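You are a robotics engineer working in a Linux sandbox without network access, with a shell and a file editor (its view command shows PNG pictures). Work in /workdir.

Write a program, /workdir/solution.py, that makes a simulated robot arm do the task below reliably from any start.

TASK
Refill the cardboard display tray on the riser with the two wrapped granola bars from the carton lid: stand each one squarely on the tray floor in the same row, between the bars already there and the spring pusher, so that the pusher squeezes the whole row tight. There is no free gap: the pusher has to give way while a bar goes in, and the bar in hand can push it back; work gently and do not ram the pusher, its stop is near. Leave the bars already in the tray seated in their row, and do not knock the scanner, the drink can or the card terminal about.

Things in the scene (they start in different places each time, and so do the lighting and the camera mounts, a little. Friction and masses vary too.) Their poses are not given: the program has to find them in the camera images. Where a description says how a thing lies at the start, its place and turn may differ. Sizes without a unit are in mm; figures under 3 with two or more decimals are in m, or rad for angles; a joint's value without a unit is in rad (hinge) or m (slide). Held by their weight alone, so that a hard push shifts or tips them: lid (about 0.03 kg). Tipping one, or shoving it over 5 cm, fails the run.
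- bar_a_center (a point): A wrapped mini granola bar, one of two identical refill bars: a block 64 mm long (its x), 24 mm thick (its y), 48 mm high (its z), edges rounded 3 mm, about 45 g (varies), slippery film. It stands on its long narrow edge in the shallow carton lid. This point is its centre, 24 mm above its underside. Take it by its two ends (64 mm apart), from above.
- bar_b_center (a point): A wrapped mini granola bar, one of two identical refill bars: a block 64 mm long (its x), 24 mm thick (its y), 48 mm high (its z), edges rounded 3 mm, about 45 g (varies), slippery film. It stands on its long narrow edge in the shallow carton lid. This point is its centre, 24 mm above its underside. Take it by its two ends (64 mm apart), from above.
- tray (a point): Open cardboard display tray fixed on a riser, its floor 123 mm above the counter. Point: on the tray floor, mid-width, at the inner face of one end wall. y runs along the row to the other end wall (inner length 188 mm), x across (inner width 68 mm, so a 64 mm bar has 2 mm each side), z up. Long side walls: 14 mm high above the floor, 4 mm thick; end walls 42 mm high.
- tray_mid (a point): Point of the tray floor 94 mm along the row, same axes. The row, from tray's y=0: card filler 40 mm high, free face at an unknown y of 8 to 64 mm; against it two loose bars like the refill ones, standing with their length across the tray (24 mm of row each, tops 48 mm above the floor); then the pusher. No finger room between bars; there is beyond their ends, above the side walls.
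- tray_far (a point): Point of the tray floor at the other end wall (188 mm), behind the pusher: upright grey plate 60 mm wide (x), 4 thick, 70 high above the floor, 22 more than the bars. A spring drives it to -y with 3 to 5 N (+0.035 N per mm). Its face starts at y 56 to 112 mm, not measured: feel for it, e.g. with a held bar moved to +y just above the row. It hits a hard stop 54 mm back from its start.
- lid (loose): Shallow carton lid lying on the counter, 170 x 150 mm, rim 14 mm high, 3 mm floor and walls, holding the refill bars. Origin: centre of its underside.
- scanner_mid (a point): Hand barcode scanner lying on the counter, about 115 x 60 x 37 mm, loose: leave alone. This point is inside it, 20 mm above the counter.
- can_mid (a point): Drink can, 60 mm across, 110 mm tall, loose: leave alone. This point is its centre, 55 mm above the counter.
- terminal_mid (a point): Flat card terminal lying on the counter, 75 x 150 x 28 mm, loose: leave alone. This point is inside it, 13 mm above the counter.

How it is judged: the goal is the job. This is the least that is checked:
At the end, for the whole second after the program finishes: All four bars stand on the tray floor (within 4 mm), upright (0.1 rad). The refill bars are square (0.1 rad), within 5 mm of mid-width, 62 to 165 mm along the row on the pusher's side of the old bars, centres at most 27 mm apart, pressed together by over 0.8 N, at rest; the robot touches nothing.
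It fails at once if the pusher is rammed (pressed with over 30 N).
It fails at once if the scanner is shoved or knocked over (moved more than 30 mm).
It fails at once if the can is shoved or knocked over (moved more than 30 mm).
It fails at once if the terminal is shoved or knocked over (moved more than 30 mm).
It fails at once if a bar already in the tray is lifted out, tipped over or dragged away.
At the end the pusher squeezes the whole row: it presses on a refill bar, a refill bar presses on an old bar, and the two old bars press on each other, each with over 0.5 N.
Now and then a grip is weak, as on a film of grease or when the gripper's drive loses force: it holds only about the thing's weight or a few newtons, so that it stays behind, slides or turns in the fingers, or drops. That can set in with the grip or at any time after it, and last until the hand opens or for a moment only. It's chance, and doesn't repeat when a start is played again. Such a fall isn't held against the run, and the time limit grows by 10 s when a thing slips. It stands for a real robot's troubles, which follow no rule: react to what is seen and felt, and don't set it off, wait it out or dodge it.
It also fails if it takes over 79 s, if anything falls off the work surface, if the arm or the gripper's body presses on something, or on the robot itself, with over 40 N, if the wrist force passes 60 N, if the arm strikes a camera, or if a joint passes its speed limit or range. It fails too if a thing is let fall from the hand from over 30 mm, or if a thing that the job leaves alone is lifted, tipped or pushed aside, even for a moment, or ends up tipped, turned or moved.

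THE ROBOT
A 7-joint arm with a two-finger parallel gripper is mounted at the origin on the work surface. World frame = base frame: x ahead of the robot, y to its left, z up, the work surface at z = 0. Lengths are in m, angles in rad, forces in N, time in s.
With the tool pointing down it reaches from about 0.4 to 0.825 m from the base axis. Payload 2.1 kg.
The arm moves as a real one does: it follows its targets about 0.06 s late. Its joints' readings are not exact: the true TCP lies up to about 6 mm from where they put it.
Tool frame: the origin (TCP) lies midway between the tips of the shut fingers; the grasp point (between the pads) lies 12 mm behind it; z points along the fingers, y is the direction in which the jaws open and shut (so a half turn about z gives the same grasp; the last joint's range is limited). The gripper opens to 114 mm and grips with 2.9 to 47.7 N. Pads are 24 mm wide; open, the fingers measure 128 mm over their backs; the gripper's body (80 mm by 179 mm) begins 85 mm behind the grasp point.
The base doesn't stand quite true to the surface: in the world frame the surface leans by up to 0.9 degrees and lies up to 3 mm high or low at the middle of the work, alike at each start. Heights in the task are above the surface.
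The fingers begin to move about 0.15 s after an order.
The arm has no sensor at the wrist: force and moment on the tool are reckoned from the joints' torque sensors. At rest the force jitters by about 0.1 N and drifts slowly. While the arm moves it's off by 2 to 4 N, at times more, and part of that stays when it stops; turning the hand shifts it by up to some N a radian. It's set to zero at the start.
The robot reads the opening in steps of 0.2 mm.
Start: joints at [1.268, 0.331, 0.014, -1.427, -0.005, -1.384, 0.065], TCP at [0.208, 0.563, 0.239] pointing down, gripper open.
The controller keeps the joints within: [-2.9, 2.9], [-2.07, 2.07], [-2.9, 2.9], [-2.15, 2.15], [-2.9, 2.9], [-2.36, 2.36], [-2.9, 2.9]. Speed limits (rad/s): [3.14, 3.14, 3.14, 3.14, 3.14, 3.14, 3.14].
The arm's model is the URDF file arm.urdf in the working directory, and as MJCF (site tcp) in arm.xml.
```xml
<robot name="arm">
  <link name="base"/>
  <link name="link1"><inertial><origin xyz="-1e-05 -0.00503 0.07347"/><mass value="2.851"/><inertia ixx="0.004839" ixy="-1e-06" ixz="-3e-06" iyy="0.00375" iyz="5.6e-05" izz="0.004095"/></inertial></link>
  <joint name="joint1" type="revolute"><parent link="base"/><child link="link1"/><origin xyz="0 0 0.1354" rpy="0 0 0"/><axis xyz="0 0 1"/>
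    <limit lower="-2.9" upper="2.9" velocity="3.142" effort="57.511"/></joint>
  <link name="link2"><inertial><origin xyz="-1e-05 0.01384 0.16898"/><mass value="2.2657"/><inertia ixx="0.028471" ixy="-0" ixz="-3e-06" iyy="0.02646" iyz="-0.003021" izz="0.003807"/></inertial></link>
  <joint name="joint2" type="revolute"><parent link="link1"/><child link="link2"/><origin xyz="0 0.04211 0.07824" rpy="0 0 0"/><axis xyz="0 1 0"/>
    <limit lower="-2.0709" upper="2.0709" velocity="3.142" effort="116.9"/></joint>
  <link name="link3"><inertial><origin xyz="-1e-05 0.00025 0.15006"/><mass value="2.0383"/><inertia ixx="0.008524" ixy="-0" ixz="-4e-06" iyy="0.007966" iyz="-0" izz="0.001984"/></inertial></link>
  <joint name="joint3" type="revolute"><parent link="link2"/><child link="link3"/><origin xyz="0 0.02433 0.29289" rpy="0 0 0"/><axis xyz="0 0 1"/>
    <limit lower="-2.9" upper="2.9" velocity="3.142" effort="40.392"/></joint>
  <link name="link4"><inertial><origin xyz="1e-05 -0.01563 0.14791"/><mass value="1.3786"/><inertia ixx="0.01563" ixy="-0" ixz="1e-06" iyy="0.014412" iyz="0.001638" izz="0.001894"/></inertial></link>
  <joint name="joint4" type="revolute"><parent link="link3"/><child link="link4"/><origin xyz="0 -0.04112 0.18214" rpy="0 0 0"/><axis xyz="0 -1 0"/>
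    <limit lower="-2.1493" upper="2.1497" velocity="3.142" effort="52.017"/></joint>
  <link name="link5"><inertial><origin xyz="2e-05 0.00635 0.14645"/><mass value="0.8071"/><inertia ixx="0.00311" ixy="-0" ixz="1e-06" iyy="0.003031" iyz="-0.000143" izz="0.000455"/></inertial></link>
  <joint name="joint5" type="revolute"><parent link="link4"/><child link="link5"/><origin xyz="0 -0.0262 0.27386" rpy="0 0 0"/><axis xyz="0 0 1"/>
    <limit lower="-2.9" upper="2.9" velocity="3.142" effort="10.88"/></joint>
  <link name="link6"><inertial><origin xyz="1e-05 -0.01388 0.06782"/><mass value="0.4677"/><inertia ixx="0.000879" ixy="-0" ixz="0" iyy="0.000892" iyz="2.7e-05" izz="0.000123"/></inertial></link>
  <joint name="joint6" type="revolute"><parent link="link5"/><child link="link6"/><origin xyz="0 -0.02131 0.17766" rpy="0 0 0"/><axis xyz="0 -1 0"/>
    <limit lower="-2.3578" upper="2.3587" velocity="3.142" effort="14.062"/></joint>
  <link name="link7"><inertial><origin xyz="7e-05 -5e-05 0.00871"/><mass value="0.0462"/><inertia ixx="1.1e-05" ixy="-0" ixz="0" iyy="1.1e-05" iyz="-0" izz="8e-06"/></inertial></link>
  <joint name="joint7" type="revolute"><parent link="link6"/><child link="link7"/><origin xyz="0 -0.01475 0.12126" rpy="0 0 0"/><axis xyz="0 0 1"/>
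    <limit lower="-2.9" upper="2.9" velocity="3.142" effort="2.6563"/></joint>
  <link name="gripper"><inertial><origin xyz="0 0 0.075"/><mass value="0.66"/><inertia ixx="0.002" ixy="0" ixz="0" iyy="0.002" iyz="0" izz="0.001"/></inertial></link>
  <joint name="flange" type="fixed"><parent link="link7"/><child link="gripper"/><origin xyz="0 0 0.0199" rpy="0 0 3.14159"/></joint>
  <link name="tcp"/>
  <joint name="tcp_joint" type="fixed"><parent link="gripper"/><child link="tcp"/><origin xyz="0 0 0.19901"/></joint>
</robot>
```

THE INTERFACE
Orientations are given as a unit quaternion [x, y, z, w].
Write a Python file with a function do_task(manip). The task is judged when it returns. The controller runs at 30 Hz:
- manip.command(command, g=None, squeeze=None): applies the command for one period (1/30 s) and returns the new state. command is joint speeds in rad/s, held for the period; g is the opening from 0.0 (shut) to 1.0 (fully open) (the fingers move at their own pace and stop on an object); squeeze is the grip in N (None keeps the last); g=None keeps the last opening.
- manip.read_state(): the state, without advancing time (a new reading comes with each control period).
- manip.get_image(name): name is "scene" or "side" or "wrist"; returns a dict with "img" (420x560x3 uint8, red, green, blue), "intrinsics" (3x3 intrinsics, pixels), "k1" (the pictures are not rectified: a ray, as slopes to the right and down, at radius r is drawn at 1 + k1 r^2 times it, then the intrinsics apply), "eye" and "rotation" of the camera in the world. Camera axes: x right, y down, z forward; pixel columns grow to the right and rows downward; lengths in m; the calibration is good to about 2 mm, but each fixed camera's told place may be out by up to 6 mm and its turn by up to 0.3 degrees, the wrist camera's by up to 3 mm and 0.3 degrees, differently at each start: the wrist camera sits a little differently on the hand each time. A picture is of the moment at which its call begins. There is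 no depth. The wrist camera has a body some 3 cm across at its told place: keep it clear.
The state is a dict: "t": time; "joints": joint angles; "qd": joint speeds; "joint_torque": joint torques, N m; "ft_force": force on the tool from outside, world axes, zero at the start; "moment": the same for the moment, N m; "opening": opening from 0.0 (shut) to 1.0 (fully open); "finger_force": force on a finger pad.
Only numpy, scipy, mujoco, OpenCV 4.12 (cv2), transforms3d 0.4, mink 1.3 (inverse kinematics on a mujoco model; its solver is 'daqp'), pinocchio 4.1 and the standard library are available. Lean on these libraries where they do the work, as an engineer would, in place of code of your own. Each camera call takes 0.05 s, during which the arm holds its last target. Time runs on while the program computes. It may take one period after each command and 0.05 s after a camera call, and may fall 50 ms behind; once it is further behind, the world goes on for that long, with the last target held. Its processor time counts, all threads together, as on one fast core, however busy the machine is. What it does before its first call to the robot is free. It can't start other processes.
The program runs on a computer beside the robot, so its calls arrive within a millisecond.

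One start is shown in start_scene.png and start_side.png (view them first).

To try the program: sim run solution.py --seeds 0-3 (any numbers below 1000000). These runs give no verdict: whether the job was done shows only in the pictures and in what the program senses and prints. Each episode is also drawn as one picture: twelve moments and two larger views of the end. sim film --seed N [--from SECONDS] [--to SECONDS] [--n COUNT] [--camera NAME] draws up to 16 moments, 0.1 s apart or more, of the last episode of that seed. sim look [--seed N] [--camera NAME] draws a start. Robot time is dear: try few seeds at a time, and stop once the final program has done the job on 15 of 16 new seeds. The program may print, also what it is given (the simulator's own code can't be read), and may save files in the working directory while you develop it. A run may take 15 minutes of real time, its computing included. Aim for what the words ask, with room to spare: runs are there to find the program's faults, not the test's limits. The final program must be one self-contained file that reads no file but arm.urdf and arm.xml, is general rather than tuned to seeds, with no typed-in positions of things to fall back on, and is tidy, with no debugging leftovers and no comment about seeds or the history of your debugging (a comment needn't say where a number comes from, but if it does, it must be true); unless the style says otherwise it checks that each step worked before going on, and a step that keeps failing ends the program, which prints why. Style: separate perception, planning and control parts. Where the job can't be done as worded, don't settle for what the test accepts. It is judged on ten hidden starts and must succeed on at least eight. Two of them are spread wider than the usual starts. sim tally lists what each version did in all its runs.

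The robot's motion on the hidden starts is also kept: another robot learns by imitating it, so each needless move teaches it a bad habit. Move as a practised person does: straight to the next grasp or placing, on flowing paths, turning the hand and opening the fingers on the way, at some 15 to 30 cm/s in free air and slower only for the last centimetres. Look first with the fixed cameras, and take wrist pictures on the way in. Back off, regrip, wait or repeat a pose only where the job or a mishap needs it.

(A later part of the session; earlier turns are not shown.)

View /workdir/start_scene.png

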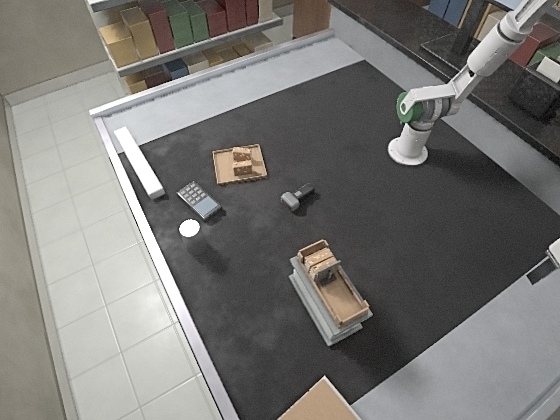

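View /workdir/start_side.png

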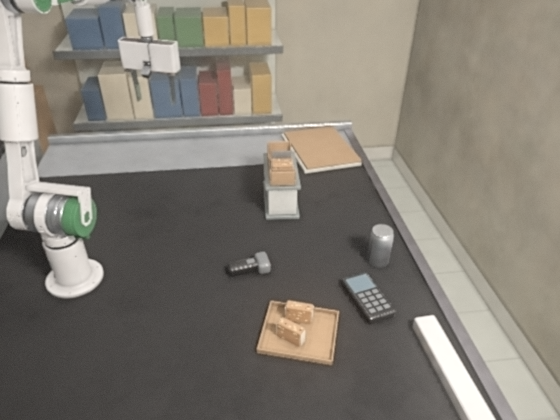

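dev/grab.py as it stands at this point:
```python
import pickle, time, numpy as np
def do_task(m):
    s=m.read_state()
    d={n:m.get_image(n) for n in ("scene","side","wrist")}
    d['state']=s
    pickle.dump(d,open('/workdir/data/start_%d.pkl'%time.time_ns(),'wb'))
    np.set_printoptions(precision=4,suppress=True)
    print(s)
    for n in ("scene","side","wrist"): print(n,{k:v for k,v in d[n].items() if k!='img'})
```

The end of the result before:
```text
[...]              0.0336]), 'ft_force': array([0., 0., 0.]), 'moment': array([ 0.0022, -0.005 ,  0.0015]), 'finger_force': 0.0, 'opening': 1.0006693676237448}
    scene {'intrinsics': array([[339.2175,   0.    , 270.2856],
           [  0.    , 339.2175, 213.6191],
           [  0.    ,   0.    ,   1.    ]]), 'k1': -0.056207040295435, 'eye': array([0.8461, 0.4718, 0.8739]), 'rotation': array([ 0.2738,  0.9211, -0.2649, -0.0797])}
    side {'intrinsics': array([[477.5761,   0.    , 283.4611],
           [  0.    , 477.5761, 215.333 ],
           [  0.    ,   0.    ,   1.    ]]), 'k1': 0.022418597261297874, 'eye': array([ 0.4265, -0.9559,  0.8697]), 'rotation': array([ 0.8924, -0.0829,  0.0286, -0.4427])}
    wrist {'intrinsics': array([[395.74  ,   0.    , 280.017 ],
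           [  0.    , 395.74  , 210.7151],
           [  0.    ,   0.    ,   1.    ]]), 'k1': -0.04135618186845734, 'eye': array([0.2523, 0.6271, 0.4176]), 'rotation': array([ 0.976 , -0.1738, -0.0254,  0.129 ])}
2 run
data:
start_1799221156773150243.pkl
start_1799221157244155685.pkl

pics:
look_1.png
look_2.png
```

```bash
cd /workdir; sed -i '/print/d' dev/grab.py; for s in $(seq 0 19); do rm -f data/start_*; sim run dev/grab.py --seeds $s >/dev/null; mv data/start_* data/s$s.pkl; done; 
cat > dev/mont.py <<'E'
import pickle,cv2,numpy as np
for cam in ('scene','side'):
    ims=[pickle.load(open(f'data/s{i}.pkl','rb'))[cam]['img'] for i in range(20)]
    ims=[i[70:400,90:450] if cam=='scene' else i[90:420,130:490] for i in ims]
    cv2.imwrite(f'pics/m_{cam}.png',np.vstack([np.hstack(ims[r*5:r*5+5]) for r in range(4)])[...,::-1])
E
python dev/mont.py
```

View /workdir/pics/m_scene.png

View /workdir/pics/m_side.png

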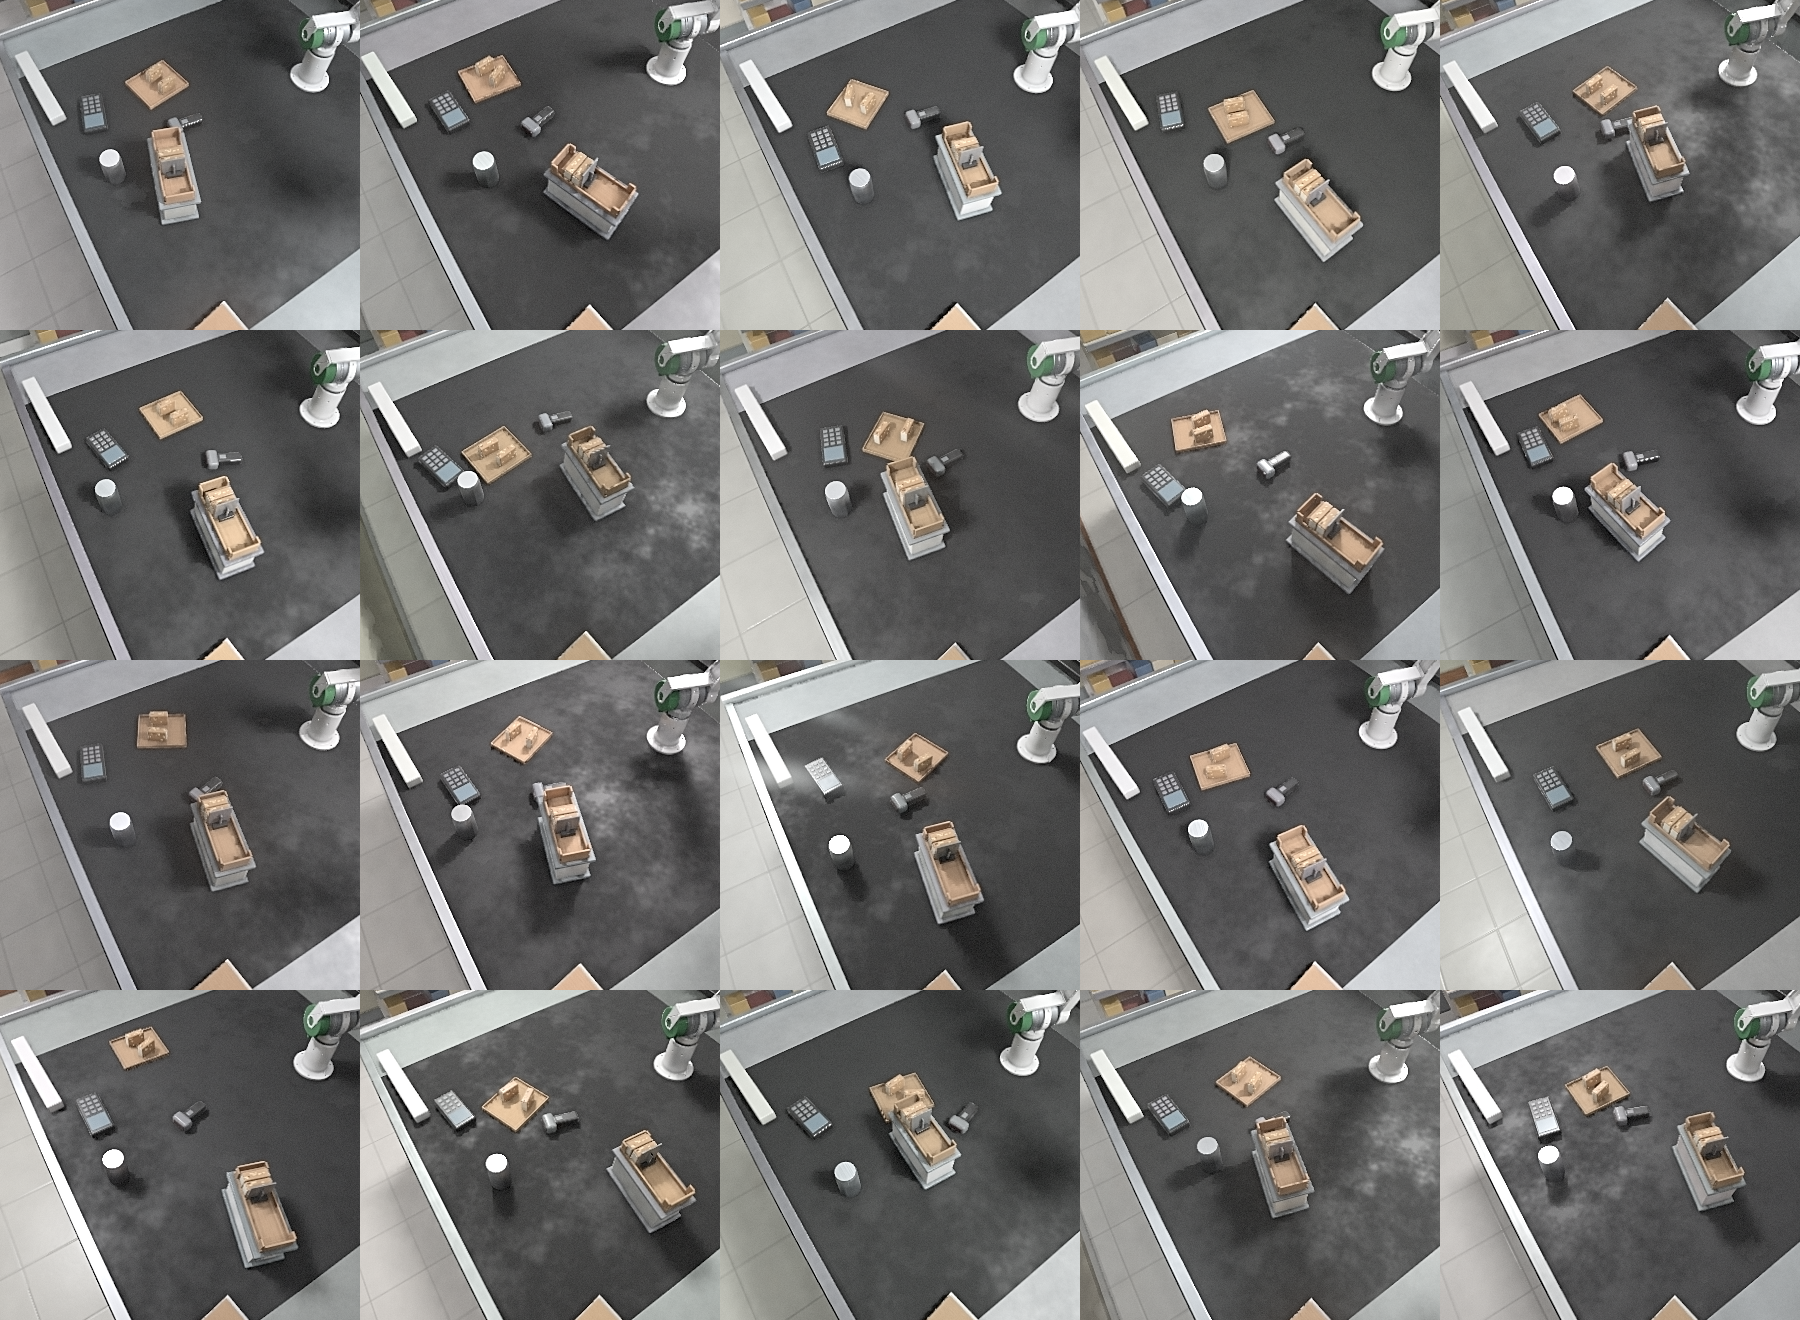

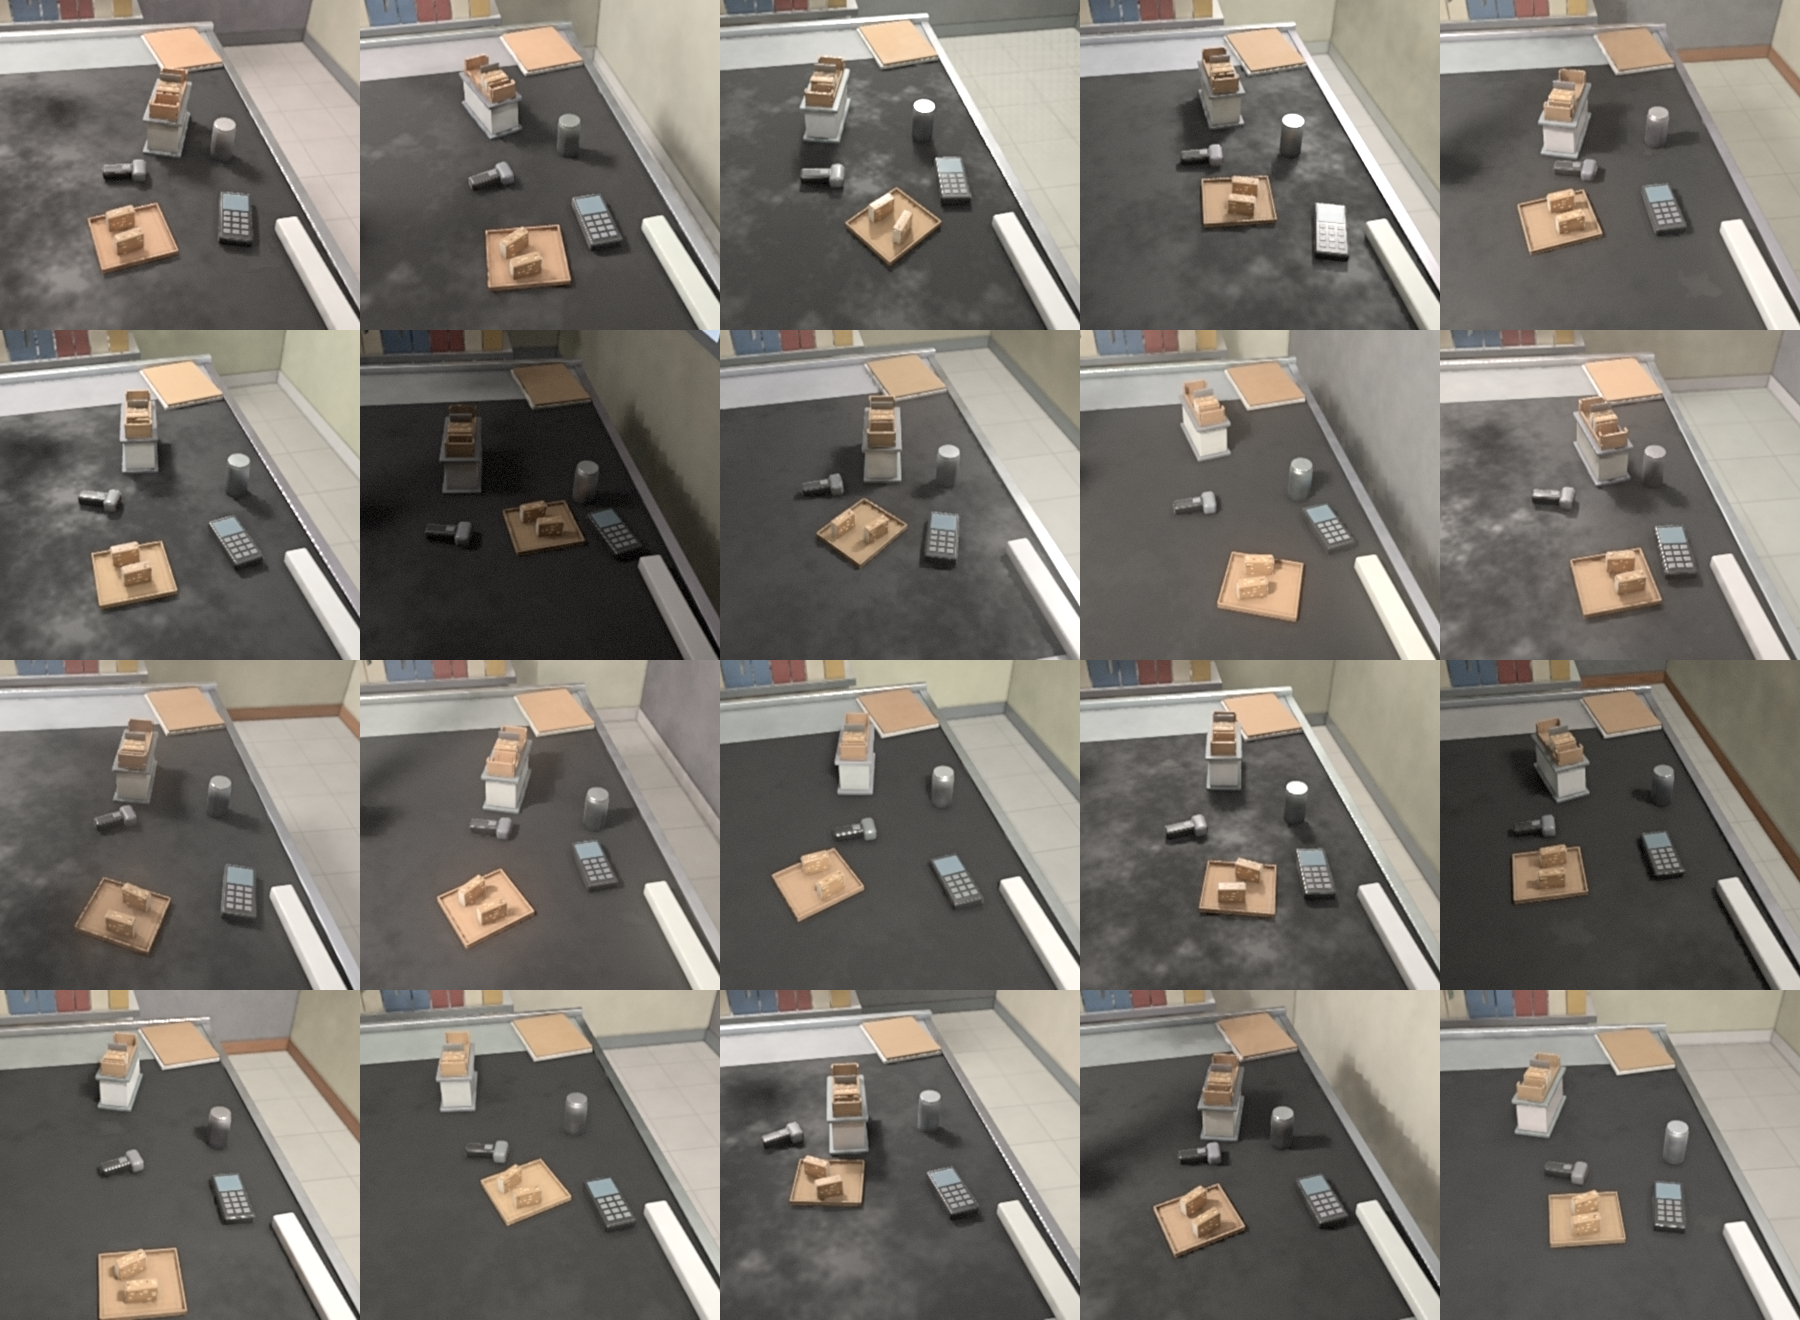

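```bash
cd /workdir; cat > dev/t1.py <<'E'
import pickle,cv2,numpy as np,mujoco
from scipy.spatial.transform import Rotation as Ro
np.set_printoptions(precision=4,suppress=True)
m=mujoco.MjModel.from_xml_path('arm.xml');d=mujoco.MjData(m)
for s in range(20):
    D=pickle.load(open(f'data/s{s}.pkl','rb'))
    d.qpos[:]=D['state']['joints'];mujoco.mj_kinematics(m,d)
    p=d.site_xpos[0];R=d.site_xmat[0].reshape(3,3)
    w=D['wrist'];Rc=Ro.from_quat(w['rotation']).as_matrix()
    if s<3: print(p,R,R.T@(w['eye']-p),R.T@Rc)
    c=D['scene'];im=c['img'].astype(int)
    mk=((im[...,0]-im[...,2])>35).astype(np.uint8)
    n,l,st,ce=cv2.connectedComponentsWithStats(cv2.morphologyEx(mk,cv2.MORPH_CLOSE,np.ones((5,5))))
    o=[]
    for i in range(1,n):
        if st[i,4]>600 and 100<ce[i,1]<340 and 180<ce[i,0]<440:
            r=Ro.from_quat(c['rotation']).apply(np.linalg.inv(c['intrinsics'])@[*ce[i],1]); z=.02 if not o else .14
            o.append(c['eye']+r*(z-c['eye'][2])/r[2])
    print(s,o)
ims=[pickle.load(open(f'data/s{i}.pkl','rb'))['wrist']['img'] for i in range(4)]
cv2.imwrite('pics/a.png',np.vstack([np.hstack(ims[:2]),np.hstack(ims[2:])])[...,::-1])
E
python dev/t1.py
```

View /workdir/pics/a.png

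```text
[0.2046 0.5633 0.2382] [[ 0.3447  0.9387 -0.006 ]
 [ 0.9387 -0.3447 -0.0007]
 [-0.0027 -0.0054 -1.    ]] [ 0.0759  0.0217 -0.1797] [[-0.001  -0.9661 -0.258 ]
 [ 1.     -0.0012  0.0004]
 [-0.0007 -0.258   0.9661]]
0 [array([ 0.4929, -0.2391,  0.02  ]), array([0.6176, 0.0603, 0.14  ]), array([0.6636, 0.1876, 0.14  ])]
[0.2046 0.5633 0.2382] [[ 0.3447  0.9387 -0.006 ]
 [ 0.9387 -0.3447 -0.0006]
 [-0.0027 -0.0054 -1.    ]] [ 0.0759  0.0217 -0.1797] [[-0.001  -0.9661 -0.258 ]
 [ 1.     -0.0012  0.0004]
 [-0.0007 -0.258   0.9661]]
1 [array([ 0.5554, -0.2921,  0.02  ]), array([0.5599, 0.1721, 0.14  ]), array([0.5344, 0.287 , 0.14  ])]
[0.2046 0.5633 0.2382] [[ 0.3447  0.9387 -0.006 ]
 [ 0.9387 -0.3447 -0.0006]
 [-0.0027 -0.0054 -1.    ]] [ 0.0759  0.0218 -0.1797] [[-0.0011 -0.9661 -0.258 ]
 [ 1.     -0.0012  0.0004]
 [-0.0007 -0.258   0.9661]]
2 [array([ 0.5999, -0.2128,  0.02  ]), array([0.4603, 0.1391, 0.14  ]), array([0.5024, 0.2637, 0.14  ])]
3 [array([ 0.563 , -0.1221,  0.02  ]), array([0.573 , 0.2833, 0.14  ])]
4 [array([ 0.4507, -0.1943,  0.02  ]), array([0.5079, 0.189 , 0.14  ])]
5 [array([ 0.4815, -0.236 ,  0.02  ]), array([0.552 , 0.1511, 0.14  ]), array([0.5774, 0.2764, 0.14  ])]
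6 [array([ 0.6361, -0.1137,  0.02  ])]
7 [array([ 0.5192, -0.0836,  0.02  ]), array([0.6163, 0.2048, 0.14  ])]
8 [array([ 0.6087, -0.2888,  0.02  ]), array([0.5373, 0.2304, 0.14  ]), array([0.5248, 0.3476, 0.14  ])]
9 [array([ 0.5977, -0.271 ,  0.02  ]), array([0.6395, 0.0923, 0.14  ]), array([0.6198, 0.2182, 0.14  ])]
10 [array([ 0.4899, -0.2701,  0.02  ]), array([0.5777, 0.2539, 0.14  ])]
11 [array([ 0.4565, -0.2565,  0.02  ]), array([0.5349, 0.1054, 0.14  ]), array([0.5772, 0.2297, 0.14  ])]
12 [array([ 0.4167, -0.1587,  0.02  ]), array([0.5915, 0.3107, 0.14  ])]
13 [array([ 0.5586, -0.1967,  0.02  ]), array([0.5934, 0.2916, 0.14  ])]
14 [array([ 0.4514, -0.1468,  0.02  ]), array([0.5059, 0.2964, 0.14  ])]
15 [array([ 0.5035, -0.364 ,  0.02  ]), array([0.5074, 0.2712, 0.14  ]), array([0.5555, 0.3854, 0.14  ])]
16 [array([ 0.577 , -0.1403,  0.02  ]), array([0.4434, 0.3536, 0.14  ])]
17 [array([ 0.4557, -0.0959,  0.02  ]), array([0.5353, 0.16  , 0.14  ])]
18 [array([ 0.4665, -0.2005,  0.02  ]), array([0.5589, 0.0859, 0.14  ]), array([0.601 , 0.2147, 0.14  ])]
19 [array([ 0.5157, -0.1868,  0.02  ]), array([0.3962, 0.1788, 0.14  ]), array([0.4428, 0.2996, 0.14  ])]
```

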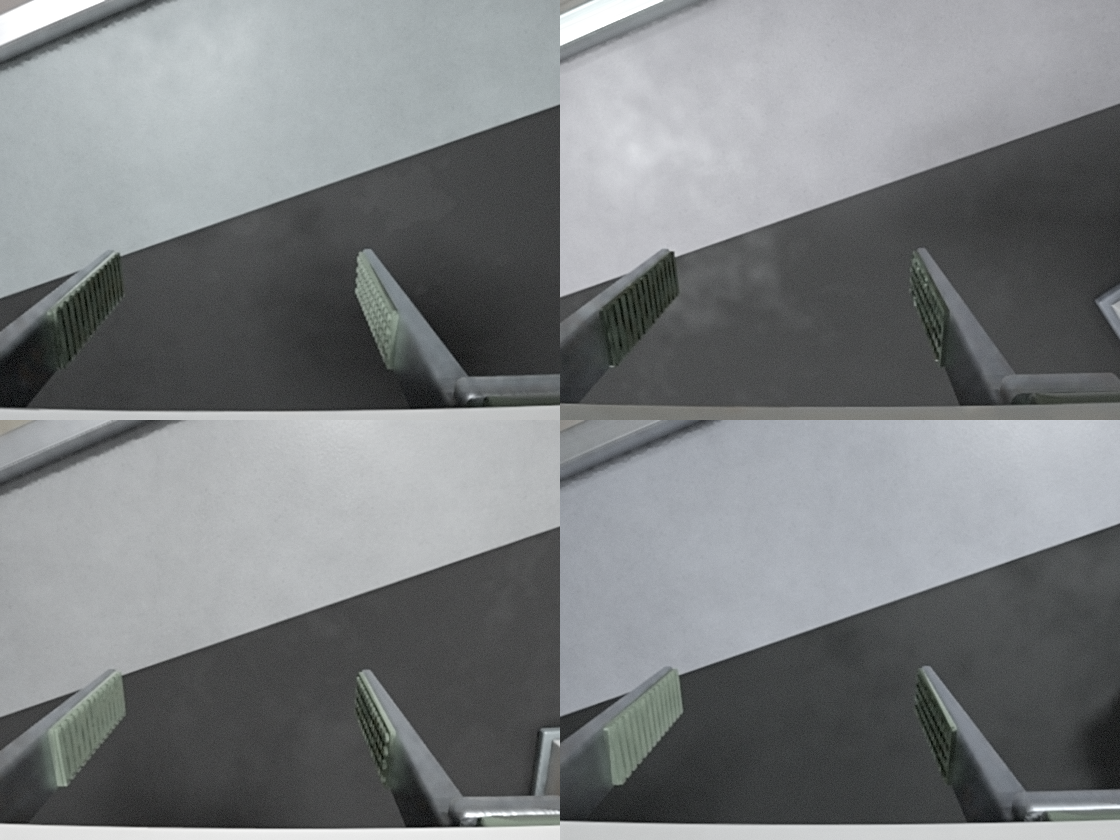

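```bash
cd /workdir; cat > dev/fly.py <<'E'
import pickle, time, numpy as np, mujoco
from scipy.spatial.transform import Rotation as Ro
M=mujoco.MjModel.from_xml_path('arm.xml');D=mujoco.MjData(M)
def fk(q):
    D.qpos[:]=q;mujoco.mj_kinematics(M,D);mujoco.mj_comPos(M,D)
    return D.site_xpos[0].copy(),D.site_xmat[0].reshape(3,3).copy()
def Rd(a): return np.array([[np.cos(a),np.sin(a),0],[np.sin(a),-np.cos(a),0],[0,0,-1]])
def ik(q,p,R):
    q=q.copy()
    for i in range(4):
        p0,R0=fk(q);J=np.zeros((6,7));mujoco.mj_jacSite(M,D,J[:3],J[3:],0)
        e=np.r_[p-p0,Ro.from_matrix(R@R0.T).as_rotvec()]
        Ji=J.T@np.linalg.inv(J@J.T+1e-6*np.eye(6))
        n=np.zeros(7);n[2]=-.05*q[2]
        q+=Ji@e+(np.eye(7)-Ji@J)@n
    return q
def do_task(m):
    s=m.read_state();q=s['joints'].copy();p,R=fk(q);a=np.arctan2(R[1,0],R[0,0]);log=[];pics=[]
    def go(p1,a1,T,g=None,shot=None):
        nonlocal q,p,a
        p1=np.array(p1);n=int(T*30)
        for i in range(1,n+9):
            u=min(1,i/n);u=u**3*(10-15*u+6*u*u)
            qn=ik(q,p+(p1-p)*u,Rd(a+(a1-a)*u));s=m.command((qn-q)*30,g=g);q=qn;log.append((q,s))
            if shot==i: pics.append((m.get_image('wrist'),s))
        p,a=p1,a1
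        pics.append((m.get_image('wrist'),s))
    r=np.radians
    go([.62,.09,.30],r(70),2.4,shot=55)
    go([.63,.11,.225],r(70),.8,g=.56)
    go([.64,.14,.30],r(-110),2.2,g=.8)
    go([.63,.11,.225],r(-110),.8,g=.56)
    go([.49,-.22,.2],r(-80),2.,g=.8,shot=40)
    go([.49,-.22,.10],r(-80),.8)
    pickle.dump((log,pics),open('data/fly.pkl','wb'))
E
sim run dev/fly.py --seeds 0; cat > dev/t2.py <<'E'
import pickle,cv2,numpy as np,sys
sys.path.insert(0,'dev');from fly import *
np.set_printoptions(precision=4,suppress=True,linewidth=200)
log,pics=pickle.load(open('data/fly.pkl','rb'))
ims=[cv2.resize(p['img'],None,fx=1.5,fy=1.5,interpolation=cv2.INTER_CUBIC) for p,s in pics]
cv2.imwrite('pics/a.png',np.vstack([np.hstack(ims[:2]),np.hstack(ims[2:4])])[...,::-1])
cv2.imwrite('pics/b.png',np.vstack([np.hstack(ims[4:6]),np.hstack(ims[6:8])])[...,::-1])
for q,s in log[::5]: print(round(s['t'],3),(fk(s['joints'])[0]-fk(q)[0])*1e3,s['ft_force'],round(s['opening'],3),q)
for w,s in pics:
    p,R=fk(s['joints']);print(R.T@(w['eye']-p))
E
python dev/t2.py
```

View /workdir/pics/a.png

View /workdir/pics/b.png

```text
seed 0: ran (12.3 s)
  peaks (forces smoothed over 0.04 s; joint_speed as a share of its limit): {'wrist_N': 3.3, 'joint_speed': 0.85}
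seed 0 drawn, picture: /workdir/pics/film_23_0.png
1 run
0.033 [-0.0152 -0.0202  0.0218] [-0.0652  0.0199 -0.2413] 1.001 [ 1.273   0.3291  0.0147 -1.4299 -0.0048 -1.3827  0.069 ]
0.2 [0.0234 2.615  1.362 ] [-1.6585 -0.2031 -0.7275] 1.001 [ 1.2744  0.327   0.0068 -1.4323 -0.0022 -1.3823  0.0624]
0.367 [-3.0752  8.1425  0.8616] [-1.5246  0.4169 -0.3801] 1.001 [ 1.2609  0.3139 -0.0028 -1.4472  0.0009 -1.3805  0.0391]
0.533 [-5.9569 10.2649 -0.3768] [-0.5941  1.3183 -0.7106] 1.001 [ 1.2256  0.287  -0.0158 -1.4764  0.0046 -1.3782 -0.0095]
0.7 [-9.1171 13.883  -0.8505] [-1.2725  0.7964 -1.1686] 1.001 [ 1.1635  0.25   -0.0321 -1.514   0.0081 -1.3777 -0.0885]
0.867 [-11.8438  17.5864  -1.0938] [-1.1864  0.2805 -0.5061] 1.001 [ 1.0721  0.2121 -0.0507 -1.5478  0.0109 -1.382  -0.199 ]
1.033 [-13.8098  19.5702  -1.2041] [-1.0648  1.065  -0.0596] 1.001 [ 0.9523  0.1854 -0.0689 -1.564   0.0129 -1.3926 -0.3376]
1.2 [-15.6722  18.8755  -2.7422] [ 0.2351  0.9067 -1.3976] 1.001 [ 0.8103  0.1803 -0.082  -1.5528  0.0149 -1.4091 -0.4931]
1.367 [-18.1574  15.6561  -1.7058] [-0.9615  1.6143 -1.688 ] 1.001 [ 0.6587  0.1997 -0.085  -1.5121  0.017  -1.4305 -0.6477]
1.533 [-16.0802  11.3447  -0.995 ] [-2.4496  0.4168 -0.7121] 1.001 [ 0.5141  0.2381 -0.0763 -1.4486  0.0181 -1.4556 -0.7831]
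1.7 [-13.6596   6.9016  -0.4908] [-1.5561 -0.3365 -0.4823] 1.001 [ 0.3921  0.2846 -0.0594 -1.3752  0.0167 -1.4823 -0.8876]
1.917 [-4.9204 -7.0055  0.3981] [ 0.8123 -0.8643 -2.2547] 1.001 [ 0.3021  0.3277 -0.0407 -1.3072  0.0131 -1.5069 -0.9587]
2.083 [-5.9641  4.4376  0.3881] [-1.2162  0.5869 -1.0609] 1.001 [ 0.2455  0.3587 -0.0252 -1.2578  0.0088 -1.5252 -1.0001]
2.25 [-1.794  -5.7546  0.9496] [-1.6767 -0.04   -0.3755] 1.001 [ 0.2175  0.3739 -0.0145 -1.2332  0.0053 -1.5346 -1.0179]
2.417 [ 0.5702 -1.2182  0.4064] [-1.0735  0.2679 -1.452 ] 1.001 [ 0.2087  0.3767 -0.0081 -1.2283  0.003  -1.5367 -1.0207]
2.583 [ 0.6109 -0.6686  0.4113] [ 0.3192  0.4152 -0.7789] 1.001 [ 0.2062  0.3761 -0.0045 -1.2288  0.0017 -1.5367 -1.0198]
2.8 [-0.6233 -4.59    0.4601] [-0.9441 -0.189  -1.1171] 1.001 [ 0.2049  0.3758 -0.0025 -1.2293  0.0009 -1.5365 -1.0192]
2.967 [ 1.8036 -5.4521  6.8254] [0.1051 0.8552 0.4714] 0.974 [ 0.2071  0.3793 -0.0016 -1.2414  0.0006 -1.5209 -1.0161]
3.133 [ 1.0653 -7.1671 10.9837] [-0.5187 -1.4269 -0.6728] 0.793 [ 0.2157  0.3922 -0.0011 -1.2765  0.0004 -1.4729 -1.0071]
3.3 [ 0.5803 -6.2182  9.3821] [-1.3864  0.6956 -1.9215] 0.599 [ 0.2253  0.4101 -0.0004 -1.3127  0.0002 -1.4188 -0.9969]
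3.467 [ 0.9195 -4.194   3.1925] [-2.1876  2.0055  0.1326] 0.561 [ 0.2302  0.4208 -0.     -1.3301  0.     -1.3907 -0.9915]
3.633 [ 1.3663 -2.5828  0.4593] [-1.4744  0.6376 -1.186 ] 0.559 [ 0.2307  0.4217  0.     -1.3315 -0.     -1.3884 -0.9911]
3.8 [ 1.5307 -2.9541  0.4093] [-1.3615  0.6362 -1.2832] 0.559 [ 0.2307  0.4217  0.     -1.3315 -0.     -1.3884 -0.9911]
4.017 [ 1.3955 -3.2915  0.1006] [-1.7269  1.2984 -0.8296] 0.559 [ 0.2313  0.4218 -0.0009 -1.331   0.0004 -1.3888 -0.9849]
4.183 [ 0.5495 -3.0039 -1.2007] [-0.7524  1.2147 -1.1814] 0.689 [ 0.2368  0.423  -0.0078 -1.3266  0.0032 -1.392  -0.9283]
4.35 [-0.8104 -3.6838 -3.041 ] [-0.7759 -0.8963 -2.8674] 0.795 [ 0.2488  0.4257 -0.0225 -1.3158  0.0094 -1.4002 -0.7824]
4.517 [-0.9208 -4.0131 -3.8433] [ 0.39   -0.8439 -0.3027] 0.799 [ 0.2659  0.4297 -0.043  -1.2982  0.0181 -1.4141 -0.5346]
4.683 [-0.9797 -4.2536 -4.5471] [ 2.0193 -1.6807 -0.8225] 0.801 [ 0.2852  0.4347 -0.0656 -1.2745  0.0279 -1.4332 -0.1934]
4.85 [-0.9833 -4.397  -4.9889] [ 2.9198 -3.7197 -1.4139] 0.801 [ 0.3036  0.4402 -0.0862 -1.2467  0.037  -1.4562  0.2169]
5.017 [-0.9414 -4.4077 -5.1548] [ 2.827  -4.389  -1.1103] 0.801 [ 0.3182  0.4455 -0.1013 -1.2171  0.0437 -1.4811  0.6612]
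5.183 [-0.8577 -4.2765 -4.9797] [ 0.9669 -7.8299 -0.4107] 0.801 [ 0.3273  0.4498 -0.1082 -1.1885  0.047  -1.5056  1.0997]
5.35 [-0.7421 -4.2098 -4.4848] [ 0.9402 -8.0802  0.364 ] 0.801 [ 0.3299  0.4526 -0.1058 -1.1637  0.0462 -1.5276  1.4933]
5.517 [-0.6703 -4.5183 -3.608 ] [-0.1089 -9.9551 -0.7392] 0.801 [ 0.3262  0.4534 -0.0945 -1.145   0.0413 -1.545   1.8092]
5.683 [-0.7668 -2.5605 -3.1491] [ -1.8388 -10.5197  -1.433 ] 0.801 [ 0.3173  0.4522 -0.0762 -1.1338  0.0333 -1.5567  2.027 ]
5.85 [-0.4969 -2.0422 -3.8878] [-1.7771 -7.9036 -1.3708] 0.801 [ 0.3051  0.4495 -0.0543 -1.13    0.0236 -1.5627  2.1441]
6.017 [-0.0382 -1.8558 -4.6941] [-2.3685 -8.4972 -1.2666] 0.801 [ 0.2925  0.4462 -0.0332 -1.1315  0.0143 -1.5642  2.1814]
6.183 [ 0.7862 -2.6633 -2.2191] [-1.8359 -8.376  -1.5267] 0.801 [ 0.2833  0.4436 -0.0185 -1.134   0.0079 -1.564   2.1864]
6.35 [ 1.2696 -2.9236 -0.4134] [-1.5794 -8.1287 -1.3696] 0.801 [ 0.2782  0.4423 -0.0102 -1.1354  0.0044 -1.564   2.1888]
6.567 [ 3.0668 -1.3466  5.0159] [-2.3508 -8.4491 -0.5593] 0.795 [ 0.2739  0.4395 -0.0075 -1.1499  0.0032 -1.5522  2.1869]
6.733 [ 3.03    2.9411 10.3153] [-1.9873 -9.0616 -0.816 ] 0.634 [ 0.265   0.432  -0.0112 -1.2079  0.0047 -1.5017  2.1744]
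6.9 [ 2.7176  3.8975 10.5661] [-2.3766 -9.1403  2.1312] 0.563 [ 0.252   0.426  -0.0146 -1.2799  0.0061 -1.4357  2.1577]
7.067 [ 2.1862 -1.0664  5.1658] [-3.0956 -8.8689 -1.0818] 0.559 [ 0.241   0.4239 -0.0129 -1.3231  0.0054 -1.3946  2.1481]
7.233 [ 1.5724 -4.0109  0.8036] [-1.5778 -7.6868 -0.8813] 0.559 [ 0.2361  0.423  -0.0079 -1.3301  0.0033 -1.3885  2.1481]
7.4 [ 1.5795 -3.2927  0.9123] [-1.6136 -8.7647 -0.8483] 0.559 [ 0.2338  0.4224 -0.0045 -1.3307  0.0019 -1.3885  2.1492]
7.617 [ 1.4984 -2.6576  0.5763] [-0.8272 -8.3701 -1.0365] 0.559 [ 0.232   0.4217 -0.0027 -1.3318  0.0011 -1.3882  2.1486]
7.783 [2.3477 1.1332 0.5198] [-0.883  -7.0678 -1.5467] 0.651 [ 0.224   0.4145 -0.0031 -1.3431  0.0013 -1.384   2.1308]
7.95 [4.4134 6.6129 0.7466] [-2.9481 -8.2966 -0.4648] 0.791 [ 0.202   0.3947 -0.0063 -1.3743  0.0025 -1.3726  2.0781]
8.117 [ 7.3527 11.2257  1.1637] [-1.8956 -8.9474 -0.6022] 0.799 [ 0.1616  0.3627 -0.0119 -1.4246  0.0043 -1.3544  1.984 ]
8.283 [ 9.0493 14.2814  1.6315] [-1.6565 -7.837  -0.0516] 0.801 [ 0.1021  0.3239 -0.0192 -1.485   0.0063 -1.3328  1.8509]
8.45 [ 9.4119 15.6623  2.    ] [-0.6907 -7.5638 -0.0994] 0.801 [ 0.026   0.2862 -0.0273 -1.5436  0.008  -1.3118  1.6885]
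8.617 [ 8.0111 15.2175  2.1646] [-1.1087 -9.7524 -0.7177] 0.801 [-0.0606  0.2567 -0.0345 -1.5909  0.0091 -1.2941  1.5129]
8.783 [ 6.48   11.2331  2.1072] [-0.6025 -9.3772  0.4149] 0.801 [-0.1487  0.2386 -0.0384 -1.6224  0.0095 -1.2808  1.3445]
9.0 [4.97   6.4889 1.9472] [ -1.3953 -10.1198   0.2699] 0.801 [-0.2274  0.2304 -0.0377 -1.6395  0.009  -1.2718  1.2038]
9.167 [3.4252 1.0465 1.5688] [ 0.0952 -8.9032 -0.3828] 0.801 [-0.2874  0.2281 -0.0324 -1.647   0.0077 -1.2666  1.1054]
9.333 [-1.5526 -3.9868  1.2775] [ 0.7423 -8.1891 -0.5453] 0.801 [-0.3241  0.2274 -0.0242 -1.6501  0.0057 -1.2641  1.0538]
9.5 [-1.2725 -4.1417  0.7094] [ 0.1862 -9.0128 -1.8187] 0.801 [-0.34    0.2264 -0.0155 -1.6518  0.0036 -1.2634  1.0403]
9.667 [ 1.021  -0.1681  0.3487] [-0.751  -9.7164 -0.0387] 0.801 [-0.3456  0.2254 -0.009  -1.6528  0.0021 -1.2634  1.0412]
9.833 [-0.0789 -2.2174  0.3137] [ 0.5439 -9.6029  0.1633] 0.801 [-0.3488  0.2248 -0.0052 -1.6534  0.0012 -1.2634  1.042 ]
10.05 [-0.5361 -3.7292  5.0741] [-0.8131 -8.4591  0.7611] 0.801 [-0.3503  0.2287 -0.0034 -1.6635  0.0008 -1.2494  1.0424]
10.217 [-0.206  -3.7106 13.7887] [ 0.0713 -9.9393 -0.6995] 0.801 [-0.3503  0.2493 -0.0034 -1.704   0.0009 -1.1883  1.0423]
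10.383 [-0.5633 -3.555  14.3455] [-0.4458 -8.2693 -1.1528] 0.801 [-0.3506  0.2824 -0.0032 -1.7528  0.001  -1.1064  1.0422]
10.55 [-0.985  -2.9885  7.1979] [-0.4904 -8.4483 -0.3345] 0.801 [-0.3513  0.3065 -0.0022 -1.7805  0.0008 -1.0546  1.0424]
10.717 [-0.6347 -3.1067  1.1835] [ 0.4986 -9.0353  0.6171] 0.801 [-0.3521  0.3102 -0.0013 -1.7845  0.0005 -1.0469  1.0427]
10.883 [-0.4079 -3.1572  0.8934] [ 0.0252 -8.5248  0.9068] 0.801 [-0.3525  0.3101 -0.0008 -1.7846  0.0003 -1.0469  1.0428]
[ 0.076   0.0217 -0.1797]
[ 0.076   0.0217 -0.1797]
[ 0.076   0.0217 -0.1797]
[ 0.076   0.0217 -0.1797]
[ 0.076   0.0217 -0.1797]
[ 0.076   0.0217 -0.1797]
[ 0.076   0.0217 -0.1797]
[ 0.076   0.0217 -0.1797]
```

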